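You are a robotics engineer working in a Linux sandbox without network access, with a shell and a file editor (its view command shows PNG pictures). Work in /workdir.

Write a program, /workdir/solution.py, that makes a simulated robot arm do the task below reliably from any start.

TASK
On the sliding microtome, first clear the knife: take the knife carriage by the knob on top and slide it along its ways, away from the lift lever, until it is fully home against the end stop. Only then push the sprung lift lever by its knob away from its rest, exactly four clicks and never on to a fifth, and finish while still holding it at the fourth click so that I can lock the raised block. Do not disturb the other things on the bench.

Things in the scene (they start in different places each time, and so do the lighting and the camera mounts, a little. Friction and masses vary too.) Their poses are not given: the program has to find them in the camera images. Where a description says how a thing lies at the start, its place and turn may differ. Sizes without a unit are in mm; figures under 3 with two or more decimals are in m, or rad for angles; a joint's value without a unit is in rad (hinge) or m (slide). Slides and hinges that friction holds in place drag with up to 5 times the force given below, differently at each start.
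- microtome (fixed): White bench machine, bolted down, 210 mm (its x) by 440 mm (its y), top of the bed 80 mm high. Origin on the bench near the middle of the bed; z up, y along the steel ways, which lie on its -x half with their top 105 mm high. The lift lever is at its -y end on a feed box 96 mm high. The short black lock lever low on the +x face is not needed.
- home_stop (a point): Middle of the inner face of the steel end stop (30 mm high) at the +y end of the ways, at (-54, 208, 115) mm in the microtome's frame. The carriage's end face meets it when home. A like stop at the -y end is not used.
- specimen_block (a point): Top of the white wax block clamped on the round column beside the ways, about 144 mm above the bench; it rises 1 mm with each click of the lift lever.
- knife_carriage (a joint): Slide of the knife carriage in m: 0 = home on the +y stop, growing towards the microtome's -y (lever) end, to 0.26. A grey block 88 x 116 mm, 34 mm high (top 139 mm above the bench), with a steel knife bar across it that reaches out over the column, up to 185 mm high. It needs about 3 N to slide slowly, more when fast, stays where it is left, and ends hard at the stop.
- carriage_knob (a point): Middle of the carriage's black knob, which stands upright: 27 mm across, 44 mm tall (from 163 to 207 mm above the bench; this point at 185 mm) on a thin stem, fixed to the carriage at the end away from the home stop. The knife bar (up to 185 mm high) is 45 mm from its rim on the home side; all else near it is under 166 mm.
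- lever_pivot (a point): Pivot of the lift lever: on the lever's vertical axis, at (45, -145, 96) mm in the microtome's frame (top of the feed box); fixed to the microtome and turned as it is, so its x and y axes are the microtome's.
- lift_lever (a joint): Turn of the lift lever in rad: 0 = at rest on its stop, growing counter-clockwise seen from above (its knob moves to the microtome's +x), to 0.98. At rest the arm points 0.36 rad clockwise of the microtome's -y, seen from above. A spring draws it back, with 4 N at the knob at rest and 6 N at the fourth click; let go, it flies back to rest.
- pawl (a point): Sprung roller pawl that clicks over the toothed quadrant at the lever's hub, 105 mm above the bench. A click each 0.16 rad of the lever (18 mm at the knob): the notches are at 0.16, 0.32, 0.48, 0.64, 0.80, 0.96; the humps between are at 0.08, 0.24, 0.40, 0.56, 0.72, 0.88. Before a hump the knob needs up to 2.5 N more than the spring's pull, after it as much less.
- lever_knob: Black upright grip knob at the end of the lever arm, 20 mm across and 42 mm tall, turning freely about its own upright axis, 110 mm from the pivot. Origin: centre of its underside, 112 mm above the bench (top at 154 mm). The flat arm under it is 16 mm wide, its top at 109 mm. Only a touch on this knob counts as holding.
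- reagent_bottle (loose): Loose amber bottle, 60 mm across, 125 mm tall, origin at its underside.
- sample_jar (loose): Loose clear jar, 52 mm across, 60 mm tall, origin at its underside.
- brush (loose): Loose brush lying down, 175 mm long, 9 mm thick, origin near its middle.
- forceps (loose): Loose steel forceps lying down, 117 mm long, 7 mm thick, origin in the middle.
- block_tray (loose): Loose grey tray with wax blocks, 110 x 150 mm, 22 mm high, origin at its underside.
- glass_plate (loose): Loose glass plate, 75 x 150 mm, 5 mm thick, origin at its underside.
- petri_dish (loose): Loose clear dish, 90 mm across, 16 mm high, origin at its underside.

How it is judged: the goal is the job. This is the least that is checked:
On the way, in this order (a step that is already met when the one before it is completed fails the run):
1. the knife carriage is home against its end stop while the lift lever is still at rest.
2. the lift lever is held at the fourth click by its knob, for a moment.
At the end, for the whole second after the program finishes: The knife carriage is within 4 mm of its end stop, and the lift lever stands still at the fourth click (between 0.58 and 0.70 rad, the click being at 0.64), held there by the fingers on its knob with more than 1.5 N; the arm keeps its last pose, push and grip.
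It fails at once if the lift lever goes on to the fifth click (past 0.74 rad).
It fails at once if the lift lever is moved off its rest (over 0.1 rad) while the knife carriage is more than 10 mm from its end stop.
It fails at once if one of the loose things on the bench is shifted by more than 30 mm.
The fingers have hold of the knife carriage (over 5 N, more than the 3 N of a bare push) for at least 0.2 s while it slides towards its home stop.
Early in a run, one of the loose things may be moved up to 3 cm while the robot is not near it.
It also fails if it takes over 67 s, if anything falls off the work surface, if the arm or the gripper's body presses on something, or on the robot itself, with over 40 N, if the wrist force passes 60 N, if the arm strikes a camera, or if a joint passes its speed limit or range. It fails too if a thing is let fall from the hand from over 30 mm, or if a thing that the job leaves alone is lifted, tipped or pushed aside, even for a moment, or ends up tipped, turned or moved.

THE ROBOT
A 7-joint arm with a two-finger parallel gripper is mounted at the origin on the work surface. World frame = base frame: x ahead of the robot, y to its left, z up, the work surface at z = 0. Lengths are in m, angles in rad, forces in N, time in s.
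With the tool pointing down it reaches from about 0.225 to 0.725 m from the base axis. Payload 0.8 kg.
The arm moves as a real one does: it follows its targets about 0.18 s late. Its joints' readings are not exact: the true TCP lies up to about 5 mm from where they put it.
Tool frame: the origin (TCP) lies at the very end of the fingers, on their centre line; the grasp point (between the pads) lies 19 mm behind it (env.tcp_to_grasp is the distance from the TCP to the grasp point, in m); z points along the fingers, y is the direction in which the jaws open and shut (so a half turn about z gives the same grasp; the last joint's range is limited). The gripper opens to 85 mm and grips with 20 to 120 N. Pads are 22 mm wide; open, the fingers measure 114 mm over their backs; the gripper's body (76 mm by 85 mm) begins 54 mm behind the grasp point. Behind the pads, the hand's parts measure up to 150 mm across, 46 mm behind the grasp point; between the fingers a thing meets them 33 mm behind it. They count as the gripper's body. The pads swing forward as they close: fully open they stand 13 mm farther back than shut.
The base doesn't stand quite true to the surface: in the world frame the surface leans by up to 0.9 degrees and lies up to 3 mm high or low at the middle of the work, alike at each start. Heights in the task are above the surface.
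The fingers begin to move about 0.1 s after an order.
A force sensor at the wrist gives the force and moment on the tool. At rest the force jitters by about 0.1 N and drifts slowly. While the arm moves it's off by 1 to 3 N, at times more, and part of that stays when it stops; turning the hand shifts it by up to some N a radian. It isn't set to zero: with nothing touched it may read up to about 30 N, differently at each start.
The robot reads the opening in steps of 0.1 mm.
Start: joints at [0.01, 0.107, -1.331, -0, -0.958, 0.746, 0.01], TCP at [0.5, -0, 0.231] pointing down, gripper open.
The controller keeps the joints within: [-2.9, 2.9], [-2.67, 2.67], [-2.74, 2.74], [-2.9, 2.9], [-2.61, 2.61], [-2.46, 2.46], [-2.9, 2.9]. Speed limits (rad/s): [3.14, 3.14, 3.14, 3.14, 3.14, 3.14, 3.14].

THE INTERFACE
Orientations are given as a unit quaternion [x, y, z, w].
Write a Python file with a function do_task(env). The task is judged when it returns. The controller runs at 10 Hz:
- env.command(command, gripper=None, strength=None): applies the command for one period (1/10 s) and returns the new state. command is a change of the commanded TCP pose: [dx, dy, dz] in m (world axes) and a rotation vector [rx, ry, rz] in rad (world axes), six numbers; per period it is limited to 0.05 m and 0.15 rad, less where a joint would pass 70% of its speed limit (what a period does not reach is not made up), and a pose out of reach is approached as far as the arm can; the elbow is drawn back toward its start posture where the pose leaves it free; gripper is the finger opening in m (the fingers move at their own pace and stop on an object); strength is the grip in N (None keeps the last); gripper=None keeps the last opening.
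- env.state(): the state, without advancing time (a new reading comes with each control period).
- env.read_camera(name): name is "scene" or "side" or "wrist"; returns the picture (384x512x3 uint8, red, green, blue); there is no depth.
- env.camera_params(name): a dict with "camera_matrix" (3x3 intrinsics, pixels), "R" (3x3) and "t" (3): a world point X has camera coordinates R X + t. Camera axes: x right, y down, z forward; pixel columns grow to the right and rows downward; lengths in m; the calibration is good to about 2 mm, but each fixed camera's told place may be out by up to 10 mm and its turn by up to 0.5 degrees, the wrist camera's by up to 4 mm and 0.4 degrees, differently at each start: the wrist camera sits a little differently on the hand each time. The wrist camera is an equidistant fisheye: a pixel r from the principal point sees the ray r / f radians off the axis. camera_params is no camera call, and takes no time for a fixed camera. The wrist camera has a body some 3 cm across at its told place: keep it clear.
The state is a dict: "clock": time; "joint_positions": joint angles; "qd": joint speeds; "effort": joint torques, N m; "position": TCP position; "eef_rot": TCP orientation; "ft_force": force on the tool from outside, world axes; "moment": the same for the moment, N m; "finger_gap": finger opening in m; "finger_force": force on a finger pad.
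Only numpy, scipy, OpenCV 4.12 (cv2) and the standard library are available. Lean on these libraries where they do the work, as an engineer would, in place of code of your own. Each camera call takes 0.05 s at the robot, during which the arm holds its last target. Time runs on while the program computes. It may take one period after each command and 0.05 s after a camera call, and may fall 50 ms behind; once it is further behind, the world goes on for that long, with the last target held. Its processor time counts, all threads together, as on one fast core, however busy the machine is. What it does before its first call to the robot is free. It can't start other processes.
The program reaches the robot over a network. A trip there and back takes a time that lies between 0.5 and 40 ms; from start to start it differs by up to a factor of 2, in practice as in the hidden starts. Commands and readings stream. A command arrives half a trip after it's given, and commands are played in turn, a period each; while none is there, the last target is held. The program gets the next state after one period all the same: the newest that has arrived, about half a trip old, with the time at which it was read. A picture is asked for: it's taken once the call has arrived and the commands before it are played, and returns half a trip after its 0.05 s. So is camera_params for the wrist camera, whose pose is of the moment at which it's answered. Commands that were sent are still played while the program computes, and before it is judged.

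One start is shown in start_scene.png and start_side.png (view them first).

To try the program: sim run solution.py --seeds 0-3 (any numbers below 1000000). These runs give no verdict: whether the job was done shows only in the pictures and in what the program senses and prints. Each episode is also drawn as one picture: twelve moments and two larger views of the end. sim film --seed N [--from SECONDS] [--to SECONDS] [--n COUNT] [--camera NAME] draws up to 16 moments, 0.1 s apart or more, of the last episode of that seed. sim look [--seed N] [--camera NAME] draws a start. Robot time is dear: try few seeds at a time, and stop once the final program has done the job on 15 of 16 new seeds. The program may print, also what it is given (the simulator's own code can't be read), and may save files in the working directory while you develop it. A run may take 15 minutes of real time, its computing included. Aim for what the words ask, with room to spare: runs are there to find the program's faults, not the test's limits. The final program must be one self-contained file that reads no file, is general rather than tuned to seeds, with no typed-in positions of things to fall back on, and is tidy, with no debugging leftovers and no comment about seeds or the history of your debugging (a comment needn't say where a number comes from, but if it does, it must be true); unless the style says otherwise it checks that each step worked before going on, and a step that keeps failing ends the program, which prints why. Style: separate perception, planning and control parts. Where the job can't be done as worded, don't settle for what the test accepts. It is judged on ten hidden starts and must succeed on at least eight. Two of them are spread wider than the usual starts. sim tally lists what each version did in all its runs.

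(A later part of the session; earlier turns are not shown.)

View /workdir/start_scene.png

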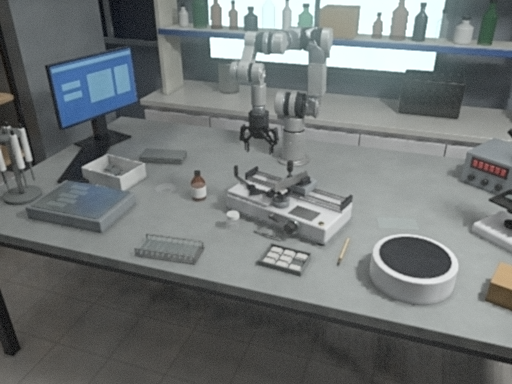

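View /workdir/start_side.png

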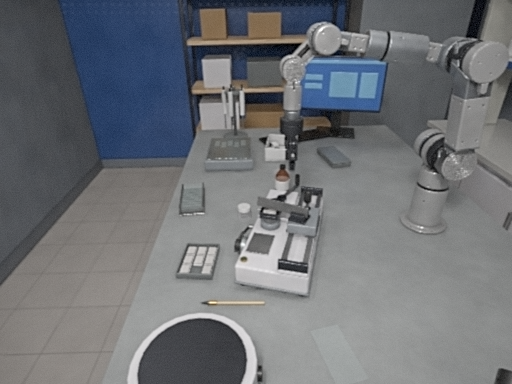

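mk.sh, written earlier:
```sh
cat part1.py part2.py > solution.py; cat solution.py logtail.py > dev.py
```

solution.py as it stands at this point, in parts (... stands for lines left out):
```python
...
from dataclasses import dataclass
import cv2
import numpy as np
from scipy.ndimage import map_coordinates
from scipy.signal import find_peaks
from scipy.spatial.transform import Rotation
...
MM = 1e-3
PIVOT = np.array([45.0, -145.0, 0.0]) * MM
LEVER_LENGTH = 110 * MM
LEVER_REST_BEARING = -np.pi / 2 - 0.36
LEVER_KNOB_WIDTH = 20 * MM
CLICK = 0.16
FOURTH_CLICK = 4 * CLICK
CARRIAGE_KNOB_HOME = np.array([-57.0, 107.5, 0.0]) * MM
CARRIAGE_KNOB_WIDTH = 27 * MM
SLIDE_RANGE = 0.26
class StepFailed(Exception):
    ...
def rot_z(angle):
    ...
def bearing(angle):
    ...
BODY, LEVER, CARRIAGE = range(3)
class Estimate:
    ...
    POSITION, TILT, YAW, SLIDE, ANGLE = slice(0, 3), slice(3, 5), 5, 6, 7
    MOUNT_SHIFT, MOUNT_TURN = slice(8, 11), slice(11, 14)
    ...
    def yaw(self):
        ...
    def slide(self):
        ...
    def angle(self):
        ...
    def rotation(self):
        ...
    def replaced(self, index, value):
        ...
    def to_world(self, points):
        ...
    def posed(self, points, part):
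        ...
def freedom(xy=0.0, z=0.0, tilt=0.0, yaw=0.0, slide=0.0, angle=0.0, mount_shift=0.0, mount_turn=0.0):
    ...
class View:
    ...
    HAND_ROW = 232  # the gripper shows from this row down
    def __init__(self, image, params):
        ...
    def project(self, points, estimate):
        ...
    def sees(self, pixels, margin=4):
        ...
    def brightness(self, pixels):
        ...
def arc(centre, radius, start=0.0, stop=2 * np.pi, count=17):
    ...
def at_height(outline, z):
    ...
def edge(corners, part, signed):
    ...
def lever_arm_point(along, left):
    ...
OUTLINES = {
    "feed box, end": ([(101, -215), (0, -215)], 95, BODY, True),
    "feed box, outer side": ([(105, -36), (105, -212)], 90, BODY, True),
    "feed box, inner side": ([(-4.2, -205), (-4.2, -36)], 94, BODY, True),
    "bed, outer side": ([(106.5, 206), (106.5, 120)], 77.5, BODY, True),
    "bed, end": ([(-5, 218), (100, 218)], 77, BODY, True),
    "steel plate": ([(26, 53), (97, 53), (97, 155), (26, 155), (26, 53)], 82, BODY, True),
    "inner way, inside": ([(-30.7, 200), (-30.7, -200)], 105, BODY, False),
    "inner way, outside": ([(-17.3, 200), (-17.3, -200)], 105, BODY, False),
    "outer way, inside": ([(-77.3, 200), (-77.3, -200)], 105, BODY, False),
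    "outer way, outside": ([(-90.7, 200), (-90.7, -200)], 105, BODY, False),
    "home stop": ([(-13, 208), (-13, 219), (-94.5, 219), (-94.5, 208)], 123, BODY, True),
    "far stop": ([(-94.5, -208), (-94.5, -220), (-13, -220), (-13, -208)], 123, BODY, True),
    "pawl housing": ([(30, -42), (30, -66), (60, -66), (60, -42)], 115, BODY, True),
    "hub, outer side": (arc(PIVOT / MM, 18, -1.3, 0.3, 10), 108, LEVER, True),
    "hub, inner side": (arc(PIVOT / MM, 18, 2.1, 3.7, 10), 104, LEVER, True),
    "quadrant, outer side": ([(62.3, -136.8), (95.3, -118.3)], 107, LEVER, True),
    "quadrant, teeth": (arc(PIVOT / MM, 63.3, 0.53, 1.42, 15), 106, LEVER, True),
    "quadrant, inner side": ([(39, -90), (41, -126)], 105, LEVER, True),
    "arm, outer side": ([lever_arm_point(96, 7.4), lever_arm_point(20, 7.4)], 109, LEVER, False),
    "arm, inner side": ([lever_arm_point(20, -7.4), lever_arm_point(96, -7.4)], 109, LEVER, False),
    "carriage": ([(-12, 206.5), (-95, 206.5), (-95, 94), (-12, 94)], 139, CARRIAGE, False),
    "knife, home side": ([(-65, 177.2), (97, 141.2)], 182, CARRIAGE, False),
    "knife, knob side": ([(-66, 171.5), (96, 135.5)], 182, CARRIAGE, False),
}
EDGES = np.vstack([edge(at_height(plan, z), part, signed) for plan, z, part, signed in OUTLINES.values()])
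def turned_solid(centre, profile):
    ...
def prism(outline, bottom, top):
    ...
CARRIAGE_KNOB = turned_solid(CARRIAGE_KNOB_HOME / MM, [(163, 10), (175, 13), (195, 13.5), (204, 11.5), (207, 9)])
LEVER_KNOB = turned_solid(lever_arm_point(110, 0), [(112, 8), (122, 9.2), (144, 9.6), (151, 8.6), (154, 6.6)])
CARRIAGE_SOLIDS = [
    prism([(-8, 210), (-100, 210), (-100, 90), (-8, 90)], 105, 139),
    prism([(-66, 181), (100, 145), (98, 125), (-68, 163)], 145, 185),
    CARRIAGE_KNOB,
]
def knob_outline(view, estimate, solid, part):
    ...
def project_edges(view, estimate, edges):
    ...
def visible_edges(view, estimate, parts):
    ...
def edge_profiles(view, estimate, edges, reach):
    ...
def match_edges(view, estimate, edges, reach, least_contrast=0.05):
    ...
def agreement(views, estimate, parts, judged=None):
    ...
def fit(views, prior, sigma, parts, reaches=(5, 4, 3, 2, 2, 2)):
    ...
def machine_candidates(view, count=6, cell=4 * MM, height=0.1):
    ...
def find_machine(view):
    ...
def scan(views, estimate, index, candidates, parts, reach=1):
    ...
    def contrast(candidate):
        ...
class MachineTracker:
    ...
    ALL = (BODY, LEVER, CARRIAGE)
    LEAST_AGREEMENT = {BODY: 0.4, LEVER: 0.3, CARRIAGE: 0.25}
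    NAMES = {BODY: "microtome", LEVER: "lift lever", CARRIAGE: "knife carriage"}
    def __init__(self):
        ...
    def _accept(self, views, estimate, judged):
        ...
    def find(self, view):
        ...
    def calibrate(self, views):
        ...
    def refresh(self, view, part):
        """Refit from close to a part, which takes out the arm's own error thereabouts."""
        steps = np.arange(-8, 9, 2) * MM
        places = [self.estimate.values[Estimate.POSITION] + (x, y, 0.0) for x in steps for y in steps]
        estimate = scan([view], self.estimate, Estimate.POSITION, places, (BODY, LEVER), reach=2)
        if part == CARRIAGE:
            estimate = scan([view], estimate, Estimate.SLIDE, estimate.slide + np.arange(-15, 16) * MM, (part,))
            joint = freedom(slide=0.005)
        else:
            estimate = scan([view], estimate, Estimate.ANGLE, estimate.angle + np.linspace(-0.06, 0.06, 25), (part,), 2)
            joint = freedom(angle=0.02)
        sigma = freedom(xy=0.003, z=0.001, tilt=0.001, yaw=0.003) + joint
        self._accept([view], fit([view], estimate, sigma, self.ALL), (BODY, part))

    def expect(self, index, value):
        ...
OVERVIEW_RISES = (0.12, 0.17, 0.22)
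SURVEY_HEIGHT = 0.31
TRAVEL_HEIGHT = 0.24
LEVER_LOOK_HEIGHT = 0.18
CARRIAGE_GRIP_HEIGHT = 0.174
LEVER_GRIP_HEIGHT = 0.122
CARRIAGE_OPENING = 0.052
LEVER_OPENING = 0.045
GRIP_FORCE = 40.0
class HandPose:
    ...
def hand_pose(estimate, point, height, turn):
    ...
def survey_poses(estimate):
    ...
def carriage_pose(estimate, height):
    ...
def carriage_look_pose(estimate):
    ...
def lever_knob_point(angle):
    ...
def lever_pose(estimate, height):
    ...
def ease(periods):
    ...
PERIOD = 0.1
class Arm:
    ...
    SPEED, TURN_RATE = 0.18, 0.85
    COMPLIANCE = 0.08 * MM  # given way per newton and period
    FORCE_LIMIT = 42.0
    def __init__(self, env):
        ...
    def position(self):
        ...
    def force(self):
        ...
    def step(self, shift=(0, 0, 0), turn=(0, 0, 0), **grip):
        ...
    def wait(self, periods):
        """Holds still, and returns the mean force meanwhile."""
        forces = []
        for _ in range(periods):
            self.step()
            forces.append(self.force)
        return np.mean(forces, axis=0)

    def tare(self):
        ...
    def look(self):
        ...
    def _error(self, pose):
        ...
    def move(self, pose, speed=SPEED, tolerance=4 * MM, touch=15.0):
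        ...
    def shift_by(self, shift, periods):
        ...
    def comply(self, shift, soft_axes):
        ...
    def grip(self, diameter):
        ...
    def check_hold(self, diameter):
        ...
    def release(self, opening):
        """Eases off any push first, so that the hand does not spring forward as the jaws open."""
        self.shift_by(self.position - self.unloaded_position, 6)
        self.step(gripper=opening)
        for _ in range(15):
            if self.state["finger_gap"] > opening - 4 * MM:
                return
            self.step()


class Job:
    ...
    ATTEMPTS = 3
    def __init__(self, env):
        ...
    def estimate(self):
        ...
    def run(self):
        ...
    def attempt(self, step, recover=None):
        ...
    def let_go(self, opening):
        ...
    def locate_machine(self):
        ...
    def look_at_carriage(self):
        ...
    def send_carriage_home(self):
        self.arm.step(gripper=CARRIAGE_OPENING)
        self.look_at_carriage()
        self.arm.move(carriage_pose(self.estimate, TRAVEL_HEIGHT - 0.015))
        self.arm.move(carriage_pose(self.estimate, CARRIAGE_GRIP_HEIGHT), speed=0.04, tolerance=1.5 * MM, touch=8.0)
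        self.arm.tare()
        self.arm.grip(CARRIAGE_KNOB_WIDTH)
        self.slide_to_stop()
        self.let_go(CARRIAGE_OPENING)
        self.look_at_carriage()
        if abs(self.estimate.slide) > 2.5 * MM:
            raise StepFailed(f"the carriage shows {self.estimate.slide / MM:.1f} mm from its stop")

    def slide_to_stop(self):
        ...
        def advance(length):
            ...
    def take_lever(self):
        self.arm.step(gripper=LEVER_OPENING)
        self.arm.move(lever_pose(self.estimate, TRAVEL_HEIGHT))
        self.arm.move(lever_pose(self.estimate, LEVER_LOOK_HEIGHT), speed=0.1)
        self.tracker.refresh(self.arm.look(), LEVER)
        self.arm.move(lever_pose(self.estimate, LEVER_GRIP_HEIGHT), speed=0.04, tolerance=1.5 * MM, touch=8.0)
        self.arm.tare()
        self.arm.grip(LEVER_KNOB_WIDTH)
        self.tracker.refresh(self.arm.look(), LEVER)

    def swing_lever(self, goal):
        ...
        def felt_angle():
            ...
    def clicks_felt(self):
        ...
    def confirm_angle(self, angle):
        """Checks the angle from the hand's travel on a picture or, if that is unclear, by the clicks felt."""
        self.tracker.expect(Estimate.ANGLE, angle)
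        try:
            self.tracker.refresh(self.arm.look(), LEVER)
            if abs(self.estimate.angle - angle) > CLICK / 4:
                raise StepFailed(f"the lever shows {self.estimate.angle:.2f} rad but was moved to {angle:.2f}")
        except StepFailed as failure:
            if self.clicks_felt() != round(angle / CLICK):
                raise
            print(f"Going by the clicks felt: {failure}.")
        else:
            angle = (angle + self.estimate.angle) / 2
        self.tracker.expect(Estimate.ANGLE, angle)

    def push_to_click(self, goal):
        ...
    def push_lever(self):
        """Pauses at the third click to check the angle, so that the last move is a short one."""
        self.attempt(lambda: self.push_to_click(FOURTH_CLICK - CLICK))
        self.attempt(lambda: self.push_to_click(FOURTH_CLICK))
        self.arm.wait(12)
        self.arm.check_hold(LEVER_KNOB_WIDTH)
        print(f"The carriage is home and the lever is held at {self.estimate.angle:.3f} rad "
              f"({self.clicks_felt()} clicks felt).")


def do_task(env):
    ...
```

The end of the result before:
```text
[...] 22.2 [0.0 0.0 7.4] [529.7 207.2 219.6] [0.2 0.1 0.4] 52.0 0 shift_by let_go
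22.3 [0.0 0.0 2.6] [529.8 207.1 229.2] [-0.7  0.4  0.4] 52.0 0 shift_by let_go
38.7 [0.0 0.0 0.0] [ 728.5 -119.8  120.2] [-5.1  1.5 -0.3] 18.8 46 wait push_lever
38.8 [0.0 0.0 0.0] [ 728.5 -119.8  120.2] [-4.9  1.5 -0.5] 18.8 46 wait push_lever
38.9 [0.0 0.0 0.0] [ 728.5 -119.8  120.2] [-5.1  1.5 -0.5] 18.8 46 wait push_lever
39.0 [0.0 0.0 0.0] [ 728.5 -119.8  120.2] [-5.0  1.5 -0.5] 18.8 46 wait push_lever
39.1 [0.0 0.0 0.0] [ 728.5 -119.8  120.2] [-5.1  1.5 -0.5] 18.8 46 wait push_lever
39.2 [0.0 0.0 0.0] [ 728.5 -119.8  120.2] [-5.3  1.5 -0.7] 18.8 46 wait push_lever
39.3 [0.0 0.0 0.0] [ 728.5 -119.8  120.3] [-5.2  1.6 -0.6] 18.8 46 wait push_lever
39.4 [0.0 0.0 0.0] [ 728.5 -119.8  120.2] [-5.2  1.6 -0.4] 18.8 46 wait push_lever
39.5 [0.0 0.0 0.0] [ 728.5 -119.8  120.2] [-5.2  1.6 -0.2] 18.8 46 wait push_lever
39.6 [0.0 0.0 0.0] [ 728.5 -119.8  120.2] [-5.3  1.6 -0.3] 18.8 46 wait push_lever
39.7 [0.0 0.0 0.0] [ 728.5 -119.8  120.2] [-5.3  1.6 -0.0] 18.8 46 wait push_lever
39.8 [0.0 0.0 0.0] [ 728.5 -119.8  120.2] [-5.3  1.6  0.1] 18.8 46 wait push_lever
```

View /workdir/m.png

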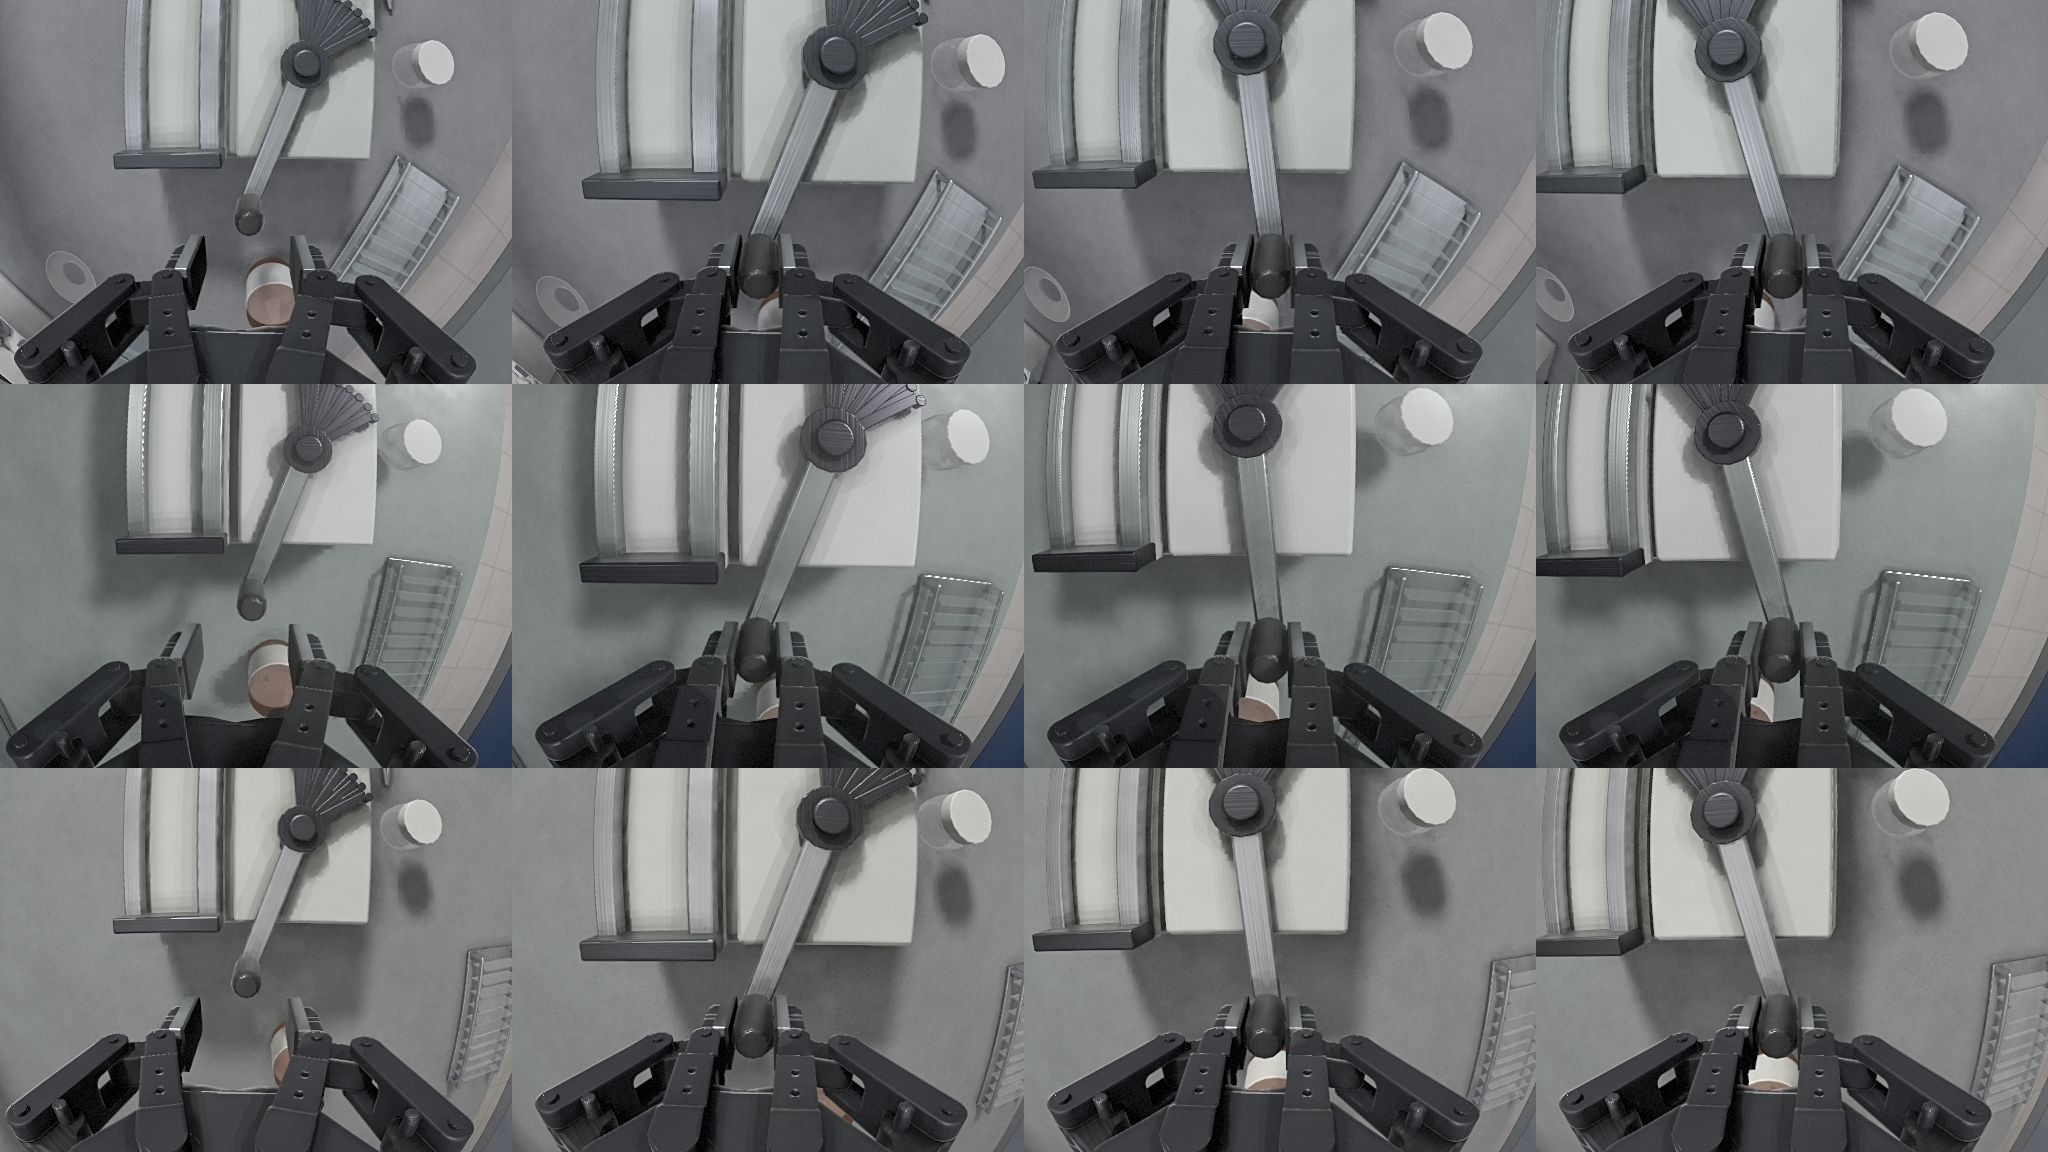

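```bash
cd /workdir; python3 - <<'E'
s=open('part2.py').read()
s=s.replace('''        self.shift_by(self.position - self.unloaded_position, 6)
''','''        if self.state["finger_force"] > 1.0:
            self.shift_by(self.position - self.unloaded_position, 6)
''')
s=s.replace('''        self.arm.grip(LEVER_KNOB_WIDTH)
        self.tracker.refresh(self.arm.look(), LEVER)
''','''        self.arm.grip(LEVER_KNOB_WIDTH)
        self.confirm_angle(0.0)
''')
s=s.replace('''        else:
            angle = (angle + self.estimate.angle) / 2
''','''        else:
            angle = max(0.0, (angle + self.estimate.angle) / 2)
''')
s=s.replace("self.arm.wait(12)","self.arm.wait(20)")
s=s.replace('''            estimate = scan([view], estimate, Estimate.SLIDE, estimate.slide + np.arange(-15, 16) * MM, (part,))
''','''            slides = estimate.slide + np.arange(-15, 16) * MM
            estimate = scan([view], estimate, Estimate.SLIDE, slides, (part,))
''')
s=s.replace('''            estimate = scan([view], estimate, Estimate.ANGLE, estimate.angle + np.linspace(-0.06, 0.06, 25), (part,), 2)
''','''            angles = estimate.angle + np.linspace(-0.06, 0.06, 25)
            estimate = scan([view], estimate, Estimate.ANGLE, angles, (part,), reach=2)
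''')
s=s.replace('''mm from its stop")
''','''mm from its stop")
        print(f"The carriage is against its stop (slide seen at {self.estimate.slide / MM:.1f} mm).")
''')
s=s.replace('''        print(f"The carriage is home and the lever is held at {self.estimate.angle:.3f} rad "
              f"({self.clicks_felt()} clicks felt).")''','''        print(f"The lever is held at {self.estimate.angle:.3f} rad ({self.clicks_felt()} clicks felt).")''')
s=s.replace('''                return
            self.step()
''','''                return
            self.step()
        raise StepFailed("the jaws do not open")
''')
open('part2.py','w').write(s)
E
sh mk.sh; sed -n '/^def scan/,$p' solution.py; awk 'length>120' solution.py; sim run solution.py --seeds 1000-1003
```

```text
def scan(views, estimate, index, candidates, parts, reach=1):
    """The estimate with the candidate for its value `index` at which the parts show the most contrast."""
    def contrast(candidate):
        trial, total = estimate.replaced(index, candidate), 0.0
        for view in views:
            edges = visible_edges(view, trial, parts)
            strength = edge_profiles(view, trial, edges, reach)[1].max(axis=1)
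            total += np.sum(np.tanh(strength / 0.2) * (1 + edges[:, 7]))
        return total
    return estimate.replaced(index, max(candidates, key=contrast))


class MachineTracker:
    """Keeps the best estimate of the machine up to date as pictures come in."""
    ALL = (BODY, LEVER, CARRIAGE)
    LEAST_AGREEMENT = {BODY: 0.4, LEVER: 0.3, CARRIAGE: 0.25}
    NAMES = {BODY: "microtome", LEVER: "lift lever", CARRIAGE: "knife carriage"}

    def __init__(self):
        self.estimate = None

    def _accept(self, views, estimate, judged):
        for part in judged:
            share = agreement(views, estimate, self.ALL, (part,))
            if share < self.LEAST_AGREEMENT[part]:
                raise StepFailed(f"only {share:.0%} of the {self.NAMES[part]}'s edges show where expected")
        self.estimate = estimate

    def find(self, view):
        estimate, share = find_machine(view)
        if share < self.LEAST_AGREEMENT[BODY]:
            raise StepFailed(f"no microtome in the overview (best match {share:.0%})")
        self.estimate = estimate

    def calibrate(self, views):
        """Pose, slide and camera mount; views with the hand turned tell the mount from the pose."""
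        pose = freedom(xy=0.02, z=0.004, tilt=0.01, yaw=0.05, mount_shift=0.003, mount_turn=0.005)
        estimate = fit(views, self.estimate, pose, (BODY, LEVER), (10, 8, 6, 4, 3))
        estimate = scan(views, estimate, Estimate.SLIDE, np.linspace(0, SLIDE_RANGE, 88), (CARRIAGE,))
        self._accept(views, fit(views, estimate, pose + freedom(slide=0.01), self.ALL), self.ALL)

    def refresh(self, view, part):
        """Refit from close to a part, which takes out the arm's own error thereabouts."""
        steps = np.arange(-8, 9, 2) * MM
        places = [self.estimate.values[Estimate.POSITION] + (x, y, 0.0) for x in steps for y in steps]
        estimate = scan([view], self.estimate, Estimate.POSITION, places, (BODY, LEVER), reach=2)
        if part == CARRIAGE:
            slides = estimate.slide + np.arange(-15, 16) * MM
            estimate = scan([view], estimate, Estimate.SLIDE, slides, (part,))
            joint = freedom(slide=0.005)
        else:
            angles = estimate.angle + np.linspace(-0.06, 0.06, 25)
            estimate = scan([view], estimate, Estimate.ANGLE, angles, (part,), reach=2)
            joint = freedom(angle=0.02)
        sigma = freedom(xy=0.003, z=0.001, tilt=0.001, yaw=0.003) + joint
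        self._accept([view], fit([view], estimate, sigma, self.ALL), (BODY, part))

    def expect(self, index, value):
        self.estimate = self.estimate.replaced(index, value)


# ------------------------------------------------------------------------------------------------
# Planning
# ------------------------------------------------------------------------------------------------
OVERVIEW_RISES = (0.12, 0.17, 0.22)
SURVEY_HEIGHT = 0.31
TRAVEL_HEIGHT = 0.24
LEVER_LOOK_HEIGHT = 0.18
CARRIAGE_GRIP_HEIGHT = 0.174
LEVER_GRIP_HEIGHT = 0.122
CARRIAGE_OPENING = 0.052
LEVER_OPENING = 0.045
GRIP_FORCE = 40.0


@dataclass
class HandPose:
    """TCP position, and yaw of the downward hand: the bearing of its camera side."""
    position: np.ndarray
    yaw: float


def hand_pose(estimate, point, height, turn):
    """Hand over a point of the machine's frame, turned by `turn` from the machine's x axis."""
    return HandPose(estimate.to_world(np.array([point[0], point[1], height])), estimate.yaw + turn)


def survey_poses(estimate):
    return [hand_pose(estimate, point, SURVEY_HEIGHT, turn)
            for point, turn in (((0.0, -0.08), -1.2), ((-0.03, 0.0), 0.0), ((0.0, -0.04), 1.2))]


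def carriage_pose(estimate, height):
    """The jaws shut along the ways, so that a pad pushes the knob squarely."""
    return hand_pose(estimate, CARRIAGE_KNOB_HOME - [0.0, estimate.slide, 0.0], height, 0.0)


def carriage_look_pose(estimate):
    """Drawn back from over the knob, so that the fingers do not hide it."""
    return hand_pose(estimate, CARRIAGE_KNOB_HOME - [0.02, estimate.slide, 0.0], TRAVEL_HEIGHT, 0.0)


def lever_knob_point(angle):
    return PIVOT + LEVER_LENGTH * bearing(LEVER_REST_BEARING + angle)


def lever_pose(estimate, height):
    """The jaws shut along the knob's path, clear of the end stop, and the camera sees the hub."""
    return hand_pose(estimate, lever_knob_point(0.0), height, np.pi / 2)


def ease(periods):
    """Shares of a move for each period, starting and ending at rest."""
    count = max(3, int(np.ceil(periods)))
    return -np.diff(np.cos(np.linspace(0, np.pi, count + 1))) / 2


# ------------------------------------------------------------------------------------------------
# Control
# ------------------------------------------------------------------------------------------------
PERIOD = 0.1


class Arm:
    """Guarded and compliant moves of the downward-pointing hand."""
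    SPEED, TURN_RATE = 0.18, 0.85
    COMPLIANCE = 0.08 * MM  # given way per newton and period
    FORCE_LIMIT = 42.0

    def __init__(self, env):
        self.env = env
        self.state = env.state()
        self.force_zero = np.array(self.state["ft_force"])
        self.unloaded_position = self.position  # where the commands would put the hand if it were free

    @property
    def position(self):
        return np.array(self.state["position"])

    @property
    def force(self):
        return self.state["ft_force"] - self.force_zero

    def step(self, shift=(0, 0, 0), turn=(0, 0, 0), **grip):
        self.state = self.env.command([*shift, *turn], **grip)
        self.unloaded_position += shift

    def wait(self, periods):
        """Holds still, and returns the mean force meanwhile."""
        forces = []
        for _ in range(periods):
            self.step()
            forces.append(self.force)
        return np.mean(forces, axis=0)

    def tare(self):
        """Takes the present force and position as those of the free hand."""
        self.force_zero = self.force_zero + self.wait(3)
        self.unloaded_position = self.position

    def look(self):
        return View(self.env.read_camera("wrist"), self.env.camera_params("wrist"))

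    def _error(self, pose):
        goal = rot_z(pose.yaw) * Rotation.from_euler("x", np.pi)
        return pose.position - self.position, (goal * Rotation.from_quat(self.state["eef_rot"]).inv()).as_rotvec()

    def move(self, pose, speed=SPEED, tolerance=4 * MM, touch=15.0):
        """Straight move through free space; backs off if the hand meets something."""
        free_force = self.force
        shift, turn = self._error(pose)
        for _ in range(3):
            duration = max(np.linalg.norm(shift) / speed, np.linalg.norm(turn) / self.TURN_RATE)
            shares = ease(duration / PERIOD)
            for done, share in enumerate(shares, 1):
                self.step(share * shift, share * turn)
                if np.linalg.norm(self.force - free_force) > touch:
                    self.step(-shares[:done][-4:].sum() * shift)
                    self.wait(4)
                    raise StepFailed("the hand met something on its way")
            self.wait(4)
            shift, turn = self._error(pose)
            if np.linalg.norm(shift) < tolerance and np.linalg.norm(turn) < 0.02:
                return
        raise StepFailed(f"the hand stays {np.linalg.norm(shift) / MM:.0f} mm and "
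                         f"{np.linalg.norm(turn):.2f} rad short of its goal")

    def shift_by(self, shift, periods):
        for share in ease(periods):
            self.step(share * shift)
        self.wait(3)

    def comply(self, shift, soft_axes):
        """One period of `shift` with a knob in hand, giving way to forces along the soft axes."""
        if np.linalg.norm(self.force) > self.FORCE_LIMIT:
            raise StepFailed(f"the knob resists with {np.linalg.norm(self.force):.0f} N")
        axes = np.array(soft_axes)
        self.step(shift + self.COMPLIANCE * (axes @ self.force) @ axes)

    def grip(self, diameter):
        """Shuts the jaws on a knob, letting the hand centre itself, and checks the hold."""
        self.step(gripper=diameter + 6 * MM, strength=20.0)
        self.wait(3)
        self.step(gripper=0.0)
        for _ in range(6):
            self.comply(np.zeros(3), np.eye(3))
        self.step(gripper=0.0, strength=GRIP_FORCE)
        for _ in range(4):
            self.comply(np.zeros(3), np.eye(3))
        self.check_hold(diameter)

    def check_hold(self, diameter):
        gap, squeeze = self.state["finger_gap"], self.state["finger_force"]
        if abs(gap - diameter) > 5 * MM or squeeze < 8.0:
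            raise StepFailed(f"no hold on the knob (gap {gap / MM:.1f} mm, {squeeze:.0f} N)")

    def release(self, opening):
        """Eases off any push first, so that the hand does not spring forward as the jaws open."""
        if self.state["finger_force"] > 1.0:
            self.shift_by(self.position - self.unloaded_position, 6)
        self.step(gripper=opening)
        for _ in range(15):
            if self.state["finger_gap"] > opening - 4 * MM:
                return
            self.step()
        raise StepFailed("the jaws do not open")


class Job:
    """The steps of the task, each checked before the next begins."""
    ATTEMPTS = 3

    def __init__(self, env):
        self.arm = Arm(env)
        self.tracker = MachineTracker()
        self.start = self.arm.position
        self.rises = iter(OVERVIEW_RISES)
        self.lever_push = []

    @property
    def estimate(self):
        return self.tracker.estimate

    def run(self):
        self.attempt(self.locate_machine)
        self.attempt(self.send_carriage_home, lambda: self.let_go(CARRIAGE_OPENING))
        self.attempt(self.take_lever, lambda: self.let_go(LEVER_OPENING))
        self.push_lever()

    def attempt(self, step, recover=None):
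        for remaining in reversed(range(self.ATTEMPTS)):
            try:
                return step()
            except StepFailed as failure:
                if recover:
                    recover()
                if not remaining:
                    raise
                print(f"Trying again: {failure}.")

    def let_go(self, opening):
        self.arm.release(opening)
        rise = max(0.0, TRAVEL_HEIGHT - self.arm.position[2])
        self.arm.shift_by(np.array([0.0, 0.0, rise]), 8)

    def locate_machine(self):
        self.arm.move(HandPose(self.start + [0.0, 0.0, next(self.rises)], 0.0))
        views = [self.arm.look()]
        self.tracker.find(views[0])
        for pose in survey_poses(self.estimate):
            self.arm.move(pose)
            views.append(self.arm.look())
        self.tracker.calibrate(views)

    def look_at_carriage(self):
        self.arm.move(carriage_look_pose(self.estimate))
        self.tracker.refresh(self.arm.look(), CARRIAGE)

    def send_carriage_home(self):
        self.arm.step(gripper=CARRIAGE_OPENING)
        self.look_at_carriage()
        self.arm.move(carriage_pose(self.estimate, TRAVEL_HEIGHT - 0.015))
        self.arm.move(carriage_pose(self.estimate, CARRIAGE_GRIP_HEIGHT), speed=0.04, tolerance=1.5 * MM, touch=8.0)
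        self.arm.tare()
        self.arm.grip(CARRIAGE_KNOB_WIDTH)
        self.slide_to_stop()
        self.let_go(CARRIAGE_OPENING)
        self.look_at_carriage()
        if abs(self.estimate.slide) > 2.5 * MM:
            raise StepFailed(f"the carriage shows {self.estimate.slide / MM:.1f} mm from its stop")
        print(f"The carriage is against its stop (slide seen at {self.estimate.slide / MM:.1f} mm).")

    def slide_to_stop(self):
        """Slides most of the way briskly, then creeps until the hand stalls under a rising push."""
        arm, start, distance = self.arm, self.arm.position, self.estimate.slide
        across, along, up = self.estimate.rotation.T
        travel, push = [], []

        def advance(length):
            arm.comply(length * along, (across, up))
            travel.append((arm.position - start) @ along)
            push.append(-arm.force @ along)
            self.tracker.expect(Estimate.SLIDE, max(0.0, distance - travel[-1]))
            arm.check_hold(CARRIAGE_KNOB_WIDTH)

        brisk = max(0.0, distance - 4 * MM)
        for share in ease(brisk / 0.045 / PERIOD):
            advance(share * brisk)
        drag = max(np.median(push), 3.0)
        for _ in range(60):
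            advance(1.2 * MM)
            if push[-1] > drag + 6.0 and np.ptp(travel[-6:]) < 0.3 * MM:
                break
        else:
            raise StepFailed("the carriage did not meet its end stop")

    def take_lever(self):
        self.arm.step(gripper=LEVER_OPENING)
        self.arm.move(lever_pose(self.estimate, TRAVEL_HEIGHT))
        self.arm.move(lever_pose(self.estimate, LEVER_LOOK_HEIGHT), speed=0.1)
        self.tracker.refresh(self.arm.look(), LEVER)
        self.arm.move(lever_pose(self.estimate, LEVER_GRIP_HEIGHT), speed=0.04, tolerance=1.5 * MM, touch=8.0)
        self.arm.tare()
        self.arm.grip(LEVER_KNOB_WIDTH)
        self.confirm_angle(0.0)

    def swing_lever(self, goal):
        """Carries the knob along its arc to the angle `goal`, and confirms where the lever stands.

        The arm yields to the spring by several mm, so the hand's measured travel steers the move.
        """
        arm, rotation = self.arm, self.estimate.rotation
        pivot = arm.position - rotation @ (lever_knob_point(self.estimate.angle) - PIVOT)

        def felt_angle():
            x, y, _ = rotation.T @ (arm.position - pivot)
            return np.arctan2(y, x) - LEVER_REST_BEARING

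        sense = np.sign(goal - felt_angle())
        for _ in range(120):
            remaining = sense * (goal - felt_angle()) * LEVER_LENGTH
            if remaining < 1.0 * MM:
                break
            outward = rotation @ bearing(LEVER_REST_BEARING + felt_angle())
            onward = np.cross(rotation[:, 2], outward)
            arm.comply(sense * np.clip(0.1 * remaining, 0.3 * MM, 1.8 * MM) * onward, (outward, rotation[:, 2]))
            arm.check_hold(LEVER_KNOB_WIDTH)
            self.lever_push.append(-arm.force @ onward)
        else:
            raise StepFailed(f"the lever sticks at {felt_angle():.2f} rad")
        arm.wait(6)
        self.confirm_angle(felt_angle())

    def clicks_felt(self):
        """The push rises before each hump of the pawl and drops after it."""
        return len(find_peaks(self.lever_push, prominence=2.0, distance=5)[0])

    def confirm_angle(self, angle):
        """Checks the angle from the hand's travel on a picture or, if that is unclear, by the clicks felt."""
        self.tracker.expect(Estimate.ANGLE, angle)
        try:
            self.tracker.refresh(self.arm.look(), LEVER)
            if abs(self.estimate.angle - angle) > CLICK / 4:
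                raise StepFailed(f"the lever shows {self.estimate.angle:.2f} rad but was moved to {angle:.2f}")
        except StepFailed as failure:
            if self.clicks_felt() != round(angle / CLICK):
                raise
            print(f"Going by the clicks felt: {failure}.")
        else:
            angle = max(0.0, (angle + self.estimate.angle) / 2)
        self.tracker.expect(Estimate.ANGLE, angle)

    def push_to_click(self, goal):
        self.swing_lever(goal)
        if abs(self.estimate.angle - goal) > 0.025:
            raise StepFailed(f"the lever stands at {self.estimate.angle:.2f} rad instead of {goal:.2f}")

    def push_lever(self):
        """Pauses at the third click to check the angle, so that the last move is a short one."""
        self.attempt(lambda: self.push_to_click(FOURTH_CLICK - CLICK))
        self.attempt(lambda: self.push_to_click(FOURTH_CLICK))
        self.arm.wait(20)
        self.arm.check_hold(LEVER_KNOB_WIDTH)
        print(f"The lever is held at {self.estimate.angle:.3f} rad ({self.clicks_felt()} clicks felt).")


def do_task(env):
    try:
        Job(env).run()
    except StepFailed as failure:
        print(f"Stopped: {failure}.")
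seed 1000: ran (41.33 s, 2.92 s of it while the program computed)
  peaks (forces smoothed over 0.04 s; joint_speed as a share of its limit): {'wrist_N': 17.96, 'joint_speed': 0.53}
  printed:
    The carriage is against its stop (slide seen at -1.0 mm).
    The lever is held at 0.647 rad (4 clicks felt).
seed 1001: ran (40.55 s, 2.99 s of it while the program computed)
  peaks (forces smoothed over 0.04 s; joint_speed as a share of its limit): {'wrist_N': 17.98, 'joint_speed': 0.54}
  printed:
    The carriage is against its stop (slide seen at -0.3 mm).
    The lever is held at 0.642 rad (4 clicks felt).
seed 1002: ran (41.6 s, 3.02 s of it while the program computed)
  peaks (forces smoothed over 0.04 s; joint_speed as a share of its limit): {'wrist_N': 19.04, 'joint_speed': 0.53}
  printed:
    The carriage is against its stop (slide seen at -0.4 mm).
    The lever is held at 0.644 rad (4 clicks felt).
seed 1003: ran (42.27 s, 3.07 s of it while the program computed)
  peaks (forces smoothed over 0.04 s; joint_speed as a share of its limit): {'wrist_N': 19.47, 'joint_speed': 0.52}
  printed:
    The carriage is against its stop (slide seen at -0.6 mm).
    The lever is held at 0.642 rad (4 clicks felt).
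seed 1000 drawn, picture: /workdir/pics/film_15_1000.png
seed 1001 drawn, picture: /workdir/pics/film_15_1001.png
seed 1002 drawn, picture: /workdir/pics/film_15_1002.png
seed 1003 drawn, picture: /workdir/pics/film_15_1003.png
4 run
```

```bash
cd /workdir; sim run solution.py --seeds 1004-1009 | grep -v drawn
```

```text
seed 1004: ran (42.85 s, 2.95 s of it while the program computed)
  peaks (forces smoothed over 0.04 s; joint_speed as a share of its limit): {'wrist_N': 17.12, 'joint_speed': 0.56}
  printed:
    The carriage is against its stop (slide seen at -0.8 mm).
    The lever is held at 0.646 rad (4 clicks felt).
seed 1005: ran (41.88 s, 2.88 s of it while the program computed)
  peaks (forces smoothed over 0.04 s; joint_speed as a share of its limit): {'wrist_N': 13.28, 'joint_speed': 0.52}
  printed:
    The carriage is against its stop (slide seen at -0.6 mm).
    The lever is held at 0.635 rad (4 clicks felt).
seed 1006: ran (42.39 s, 2.96 s of it while the program computed)
  peaks (forces smoothed over 0.04 s; joint_speed as a share of its limit): {'wrist_N': 20.95, 'joint_speed': 0.54}
  printed:
    The carriage is against its stop (slide seen at 0.1 mm).
    The lever is held at 0.643 rad (4 clicks felt).
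seed 1007: ran (41.88 s, 2.92 s of it while the program computed)
  peaks (forces smoothed over 0.04 s; joint_speed as a share of its limit): {'wrist_N': 20.29, 'joint_speed': 0.52}
  printed:
    The carriage is against its stop (slide seen at -0.5 mm).
    The lever is held at 0.644 rad (4 clicks felt).
seed 1008: ran (41.63 s, 2.93 s of it while the program computed)
  peaks (forces smoothed over 0.04 s; joint_speed as a share of its limit): {'wrist_N': 15.52, 'joint_speed': 0.5}
  printed:
    The carriage is against its stop (slide seen at -0.4 mm).
    The lever is held at 0.645 rad (4 clicks felt).
seed 1009: ran (41.88 s, 2.97 s of it while the program computed)
  peaks (forces smoothed over 0.04 s; joint_speed as a share of its limit): {'wrist_N': 16.65, 'joint_speed': 0.51}
  printed:
    The carriage is against its stop (slide seen at -0.4 mm).
    The lever is held at 0.647 rad (4 clicks felt).
6 run
```

```bash
cd /workdir; sim run solution.py --seeds 1010-1015 | grep -v drawn; sim tally; python3 -c "
import cv2,glob,numpy as np
F=[cv2.imread(glob.glob(f'pics/film_*_{s}.png')[0]) for s in range(1000,1016)]
I=[np.hstack([f[675:1025,130:400],f[720:1070,770:1060]]) for f in F]
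cv2.imwrite('m.png',np.vstack([np.hstack(I[4*i:4*i+4]) for i in range(4)]))
I=[cv2.resize(np.hstack([f[70:185,50:230],f[520:635,950:1130]]),None,fx=1.5,fy=1.5,interpolation=cv2.INTER_CUBIC) for f in F]
cv2.imwrite('m2.png',np.vstack([np.hstack(I[4*i:4*i+4]) for i in range(4)]))"
```

View /workdir/m.png

View /workdir/m2.png

```text
seed 1010: ran (42.19 s, 2.99 s of it while the program computed)
  peaks (forces smoothed over 0.04 s; joint_speed as a share of its limit): {'wrist_N': 14.22, 'joint_speed': 0.52}
  printed:
    The carriage is against its stop (slide seen at -0.5 mm).
    The lever is held at 0.647 rad (4 clicks felt).
seed 1011: ran (40.65 s, 3.02 s of it while the program computed)
  peaks (forces smoothed over 0.04 s; joint_speed as a share of its limit): {'wrist_N': 15.43, 'joint_speed': 0.52}
  printed:
    The carriage is against its stop (slide seen at -1.1 mm).
    The lever is held at 0.647 rad (4 clicks felt).
seed 1012: ran (41.49 s, 3.03 s of it while the program computed)
  peaks (forces smoothed over 0.04 s; joint_speed as a share of its limit): {'wrist_N': 17.5, 'joint_speed': 0.55}
  printed:
    The carriage is against its stop (slide seen at -1.0 mm).
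    The lever is held at 0.648 rad (4 clicks felt).
seed 1013: ran (41.54 s, 2.98 s of it while the program computed)
  peaks (forces smoothed over 0.04 s; joint_speed as a share of its limit): {'wrist_N': 17.74, 'joint_speed': 0.51}
  printed:
    The carriage is against its stop (slide seen at -0.7 mm).
    The lever is held at 0.643 rad (4 clicks felt).
seed 1014: ran (41.49 s, 3.0 s of it while the program computed)
  peaks (forces smoothed over 0.04 s; joint_speed as a share of its limit): {'wrist_N': 18.01, 'joint_speed': 0.5}
  printed:
    The carriage is against its stop (slide seen at -0.5 mm).
    The lever is held at 0.645 rad (4 clicks felt).
seed 1015: ran (40.06 s, 3.05 s of it while the program computed)
  peaks (forces smoothed over 0.04 s; joint_speed as a share of its limit): {'wrist_N': 16.15, 'joint_speed': 0.54}
  printed:
    The carriage is against its stop (slide seen at -0.1 mm).
    The lever is held at 0.646 rad (4 clicks felt).
6 run
version 1, collect.py: 3 runs, on seeds 0-2; peak wrist force 1 N, highest fall 0 mm, largest shift of a thing to be left alone 0 mm
version 2, dev.py: 1 runs, on seeds 0; peak wrist force 14 N, highest fall 0 mm, largest shift of a thing to be left alone 0 mm
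version 3, dev.py: 3 runs, on seeds 1-3; peak wrist force 20 N, highest fall 0 mm, largest shift of a thing to be left alone 0 mm
version 4, dev.py: 4 runs, on seeds 12,16,22,28; peak wrist force 22 N, highest fall 0 mm, largest shift of a thing to be left alone 0 mm
version 5, solution.py as it stands: 16 runs, on seeds 1000-1015; peak wrist force 21 N, highest fall 0 mm, largest shift of a thing to be left alone 0 mm
```

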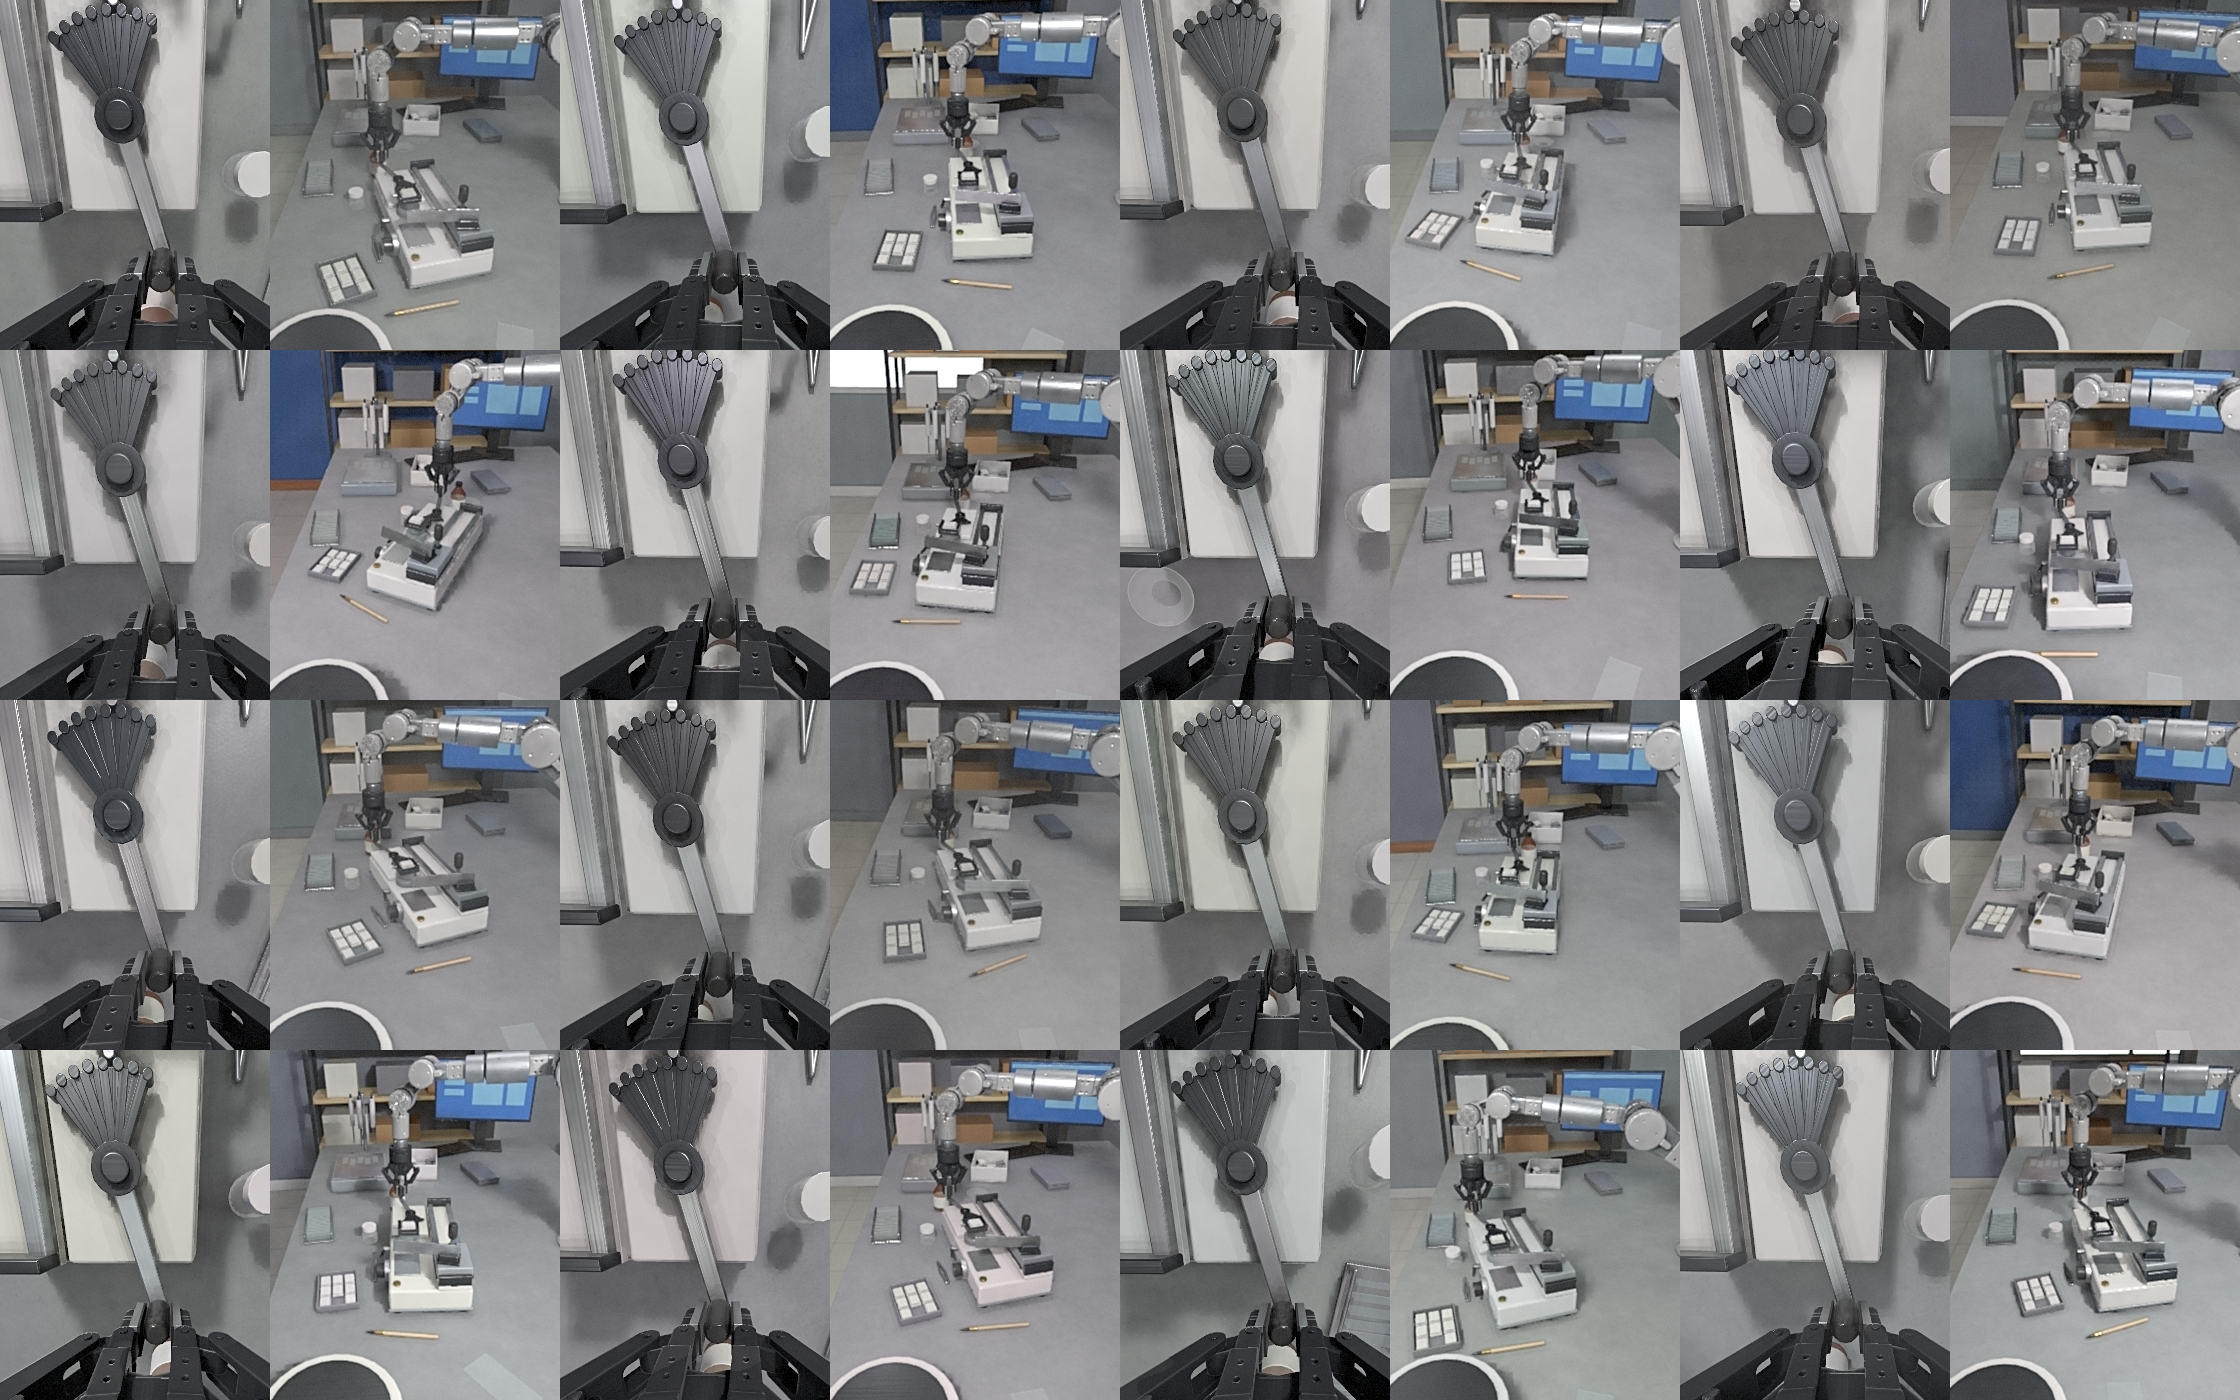

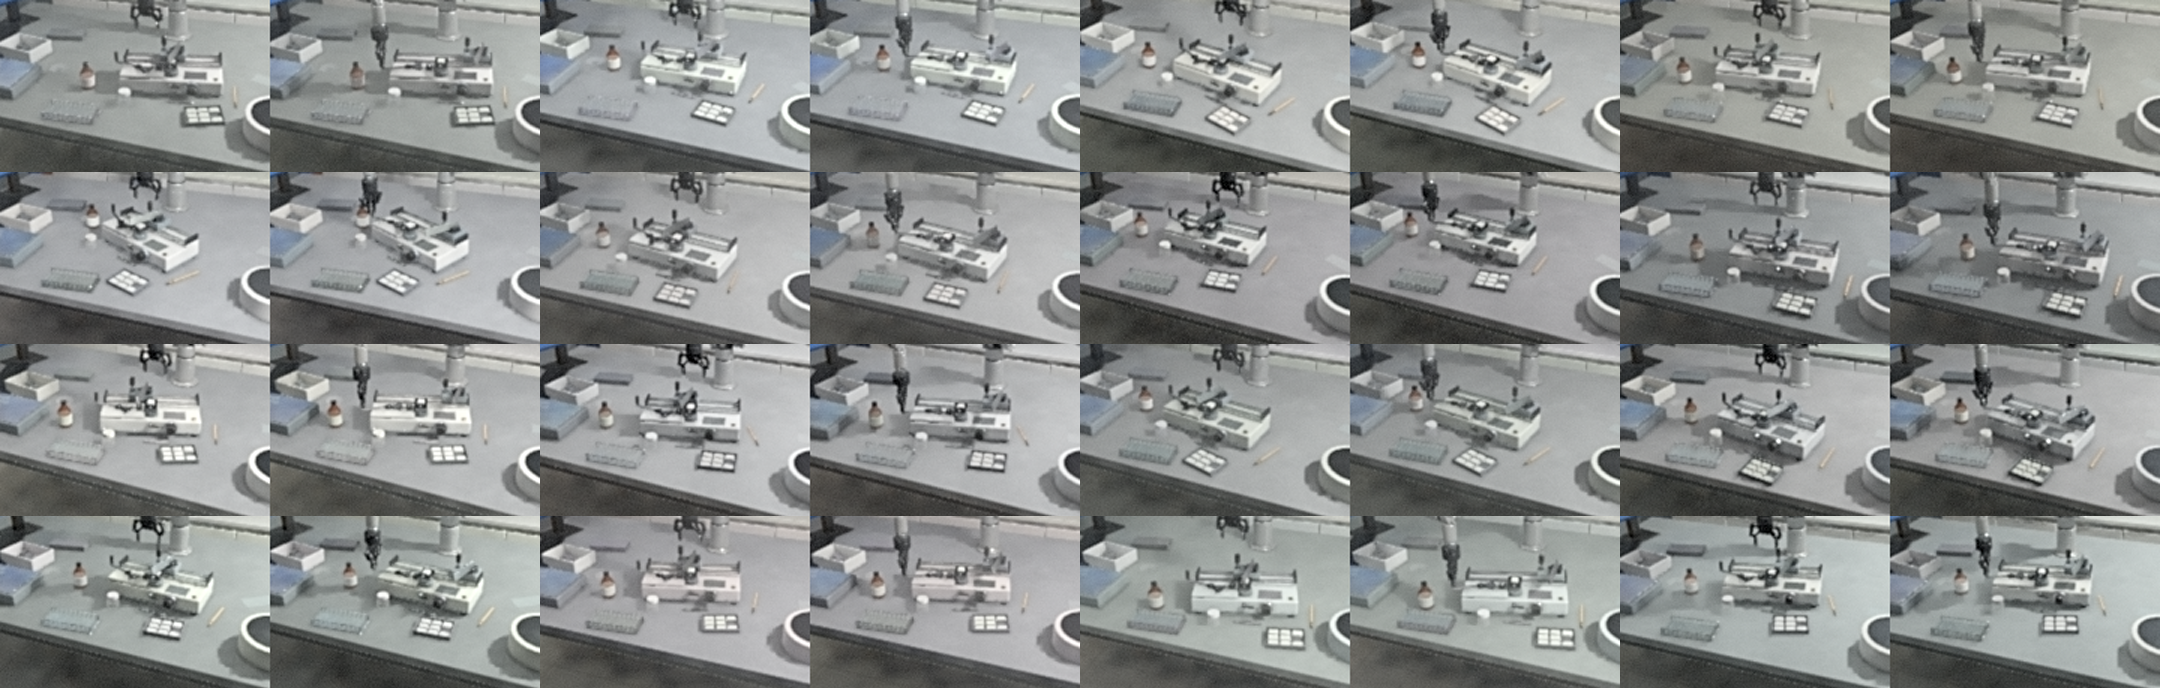

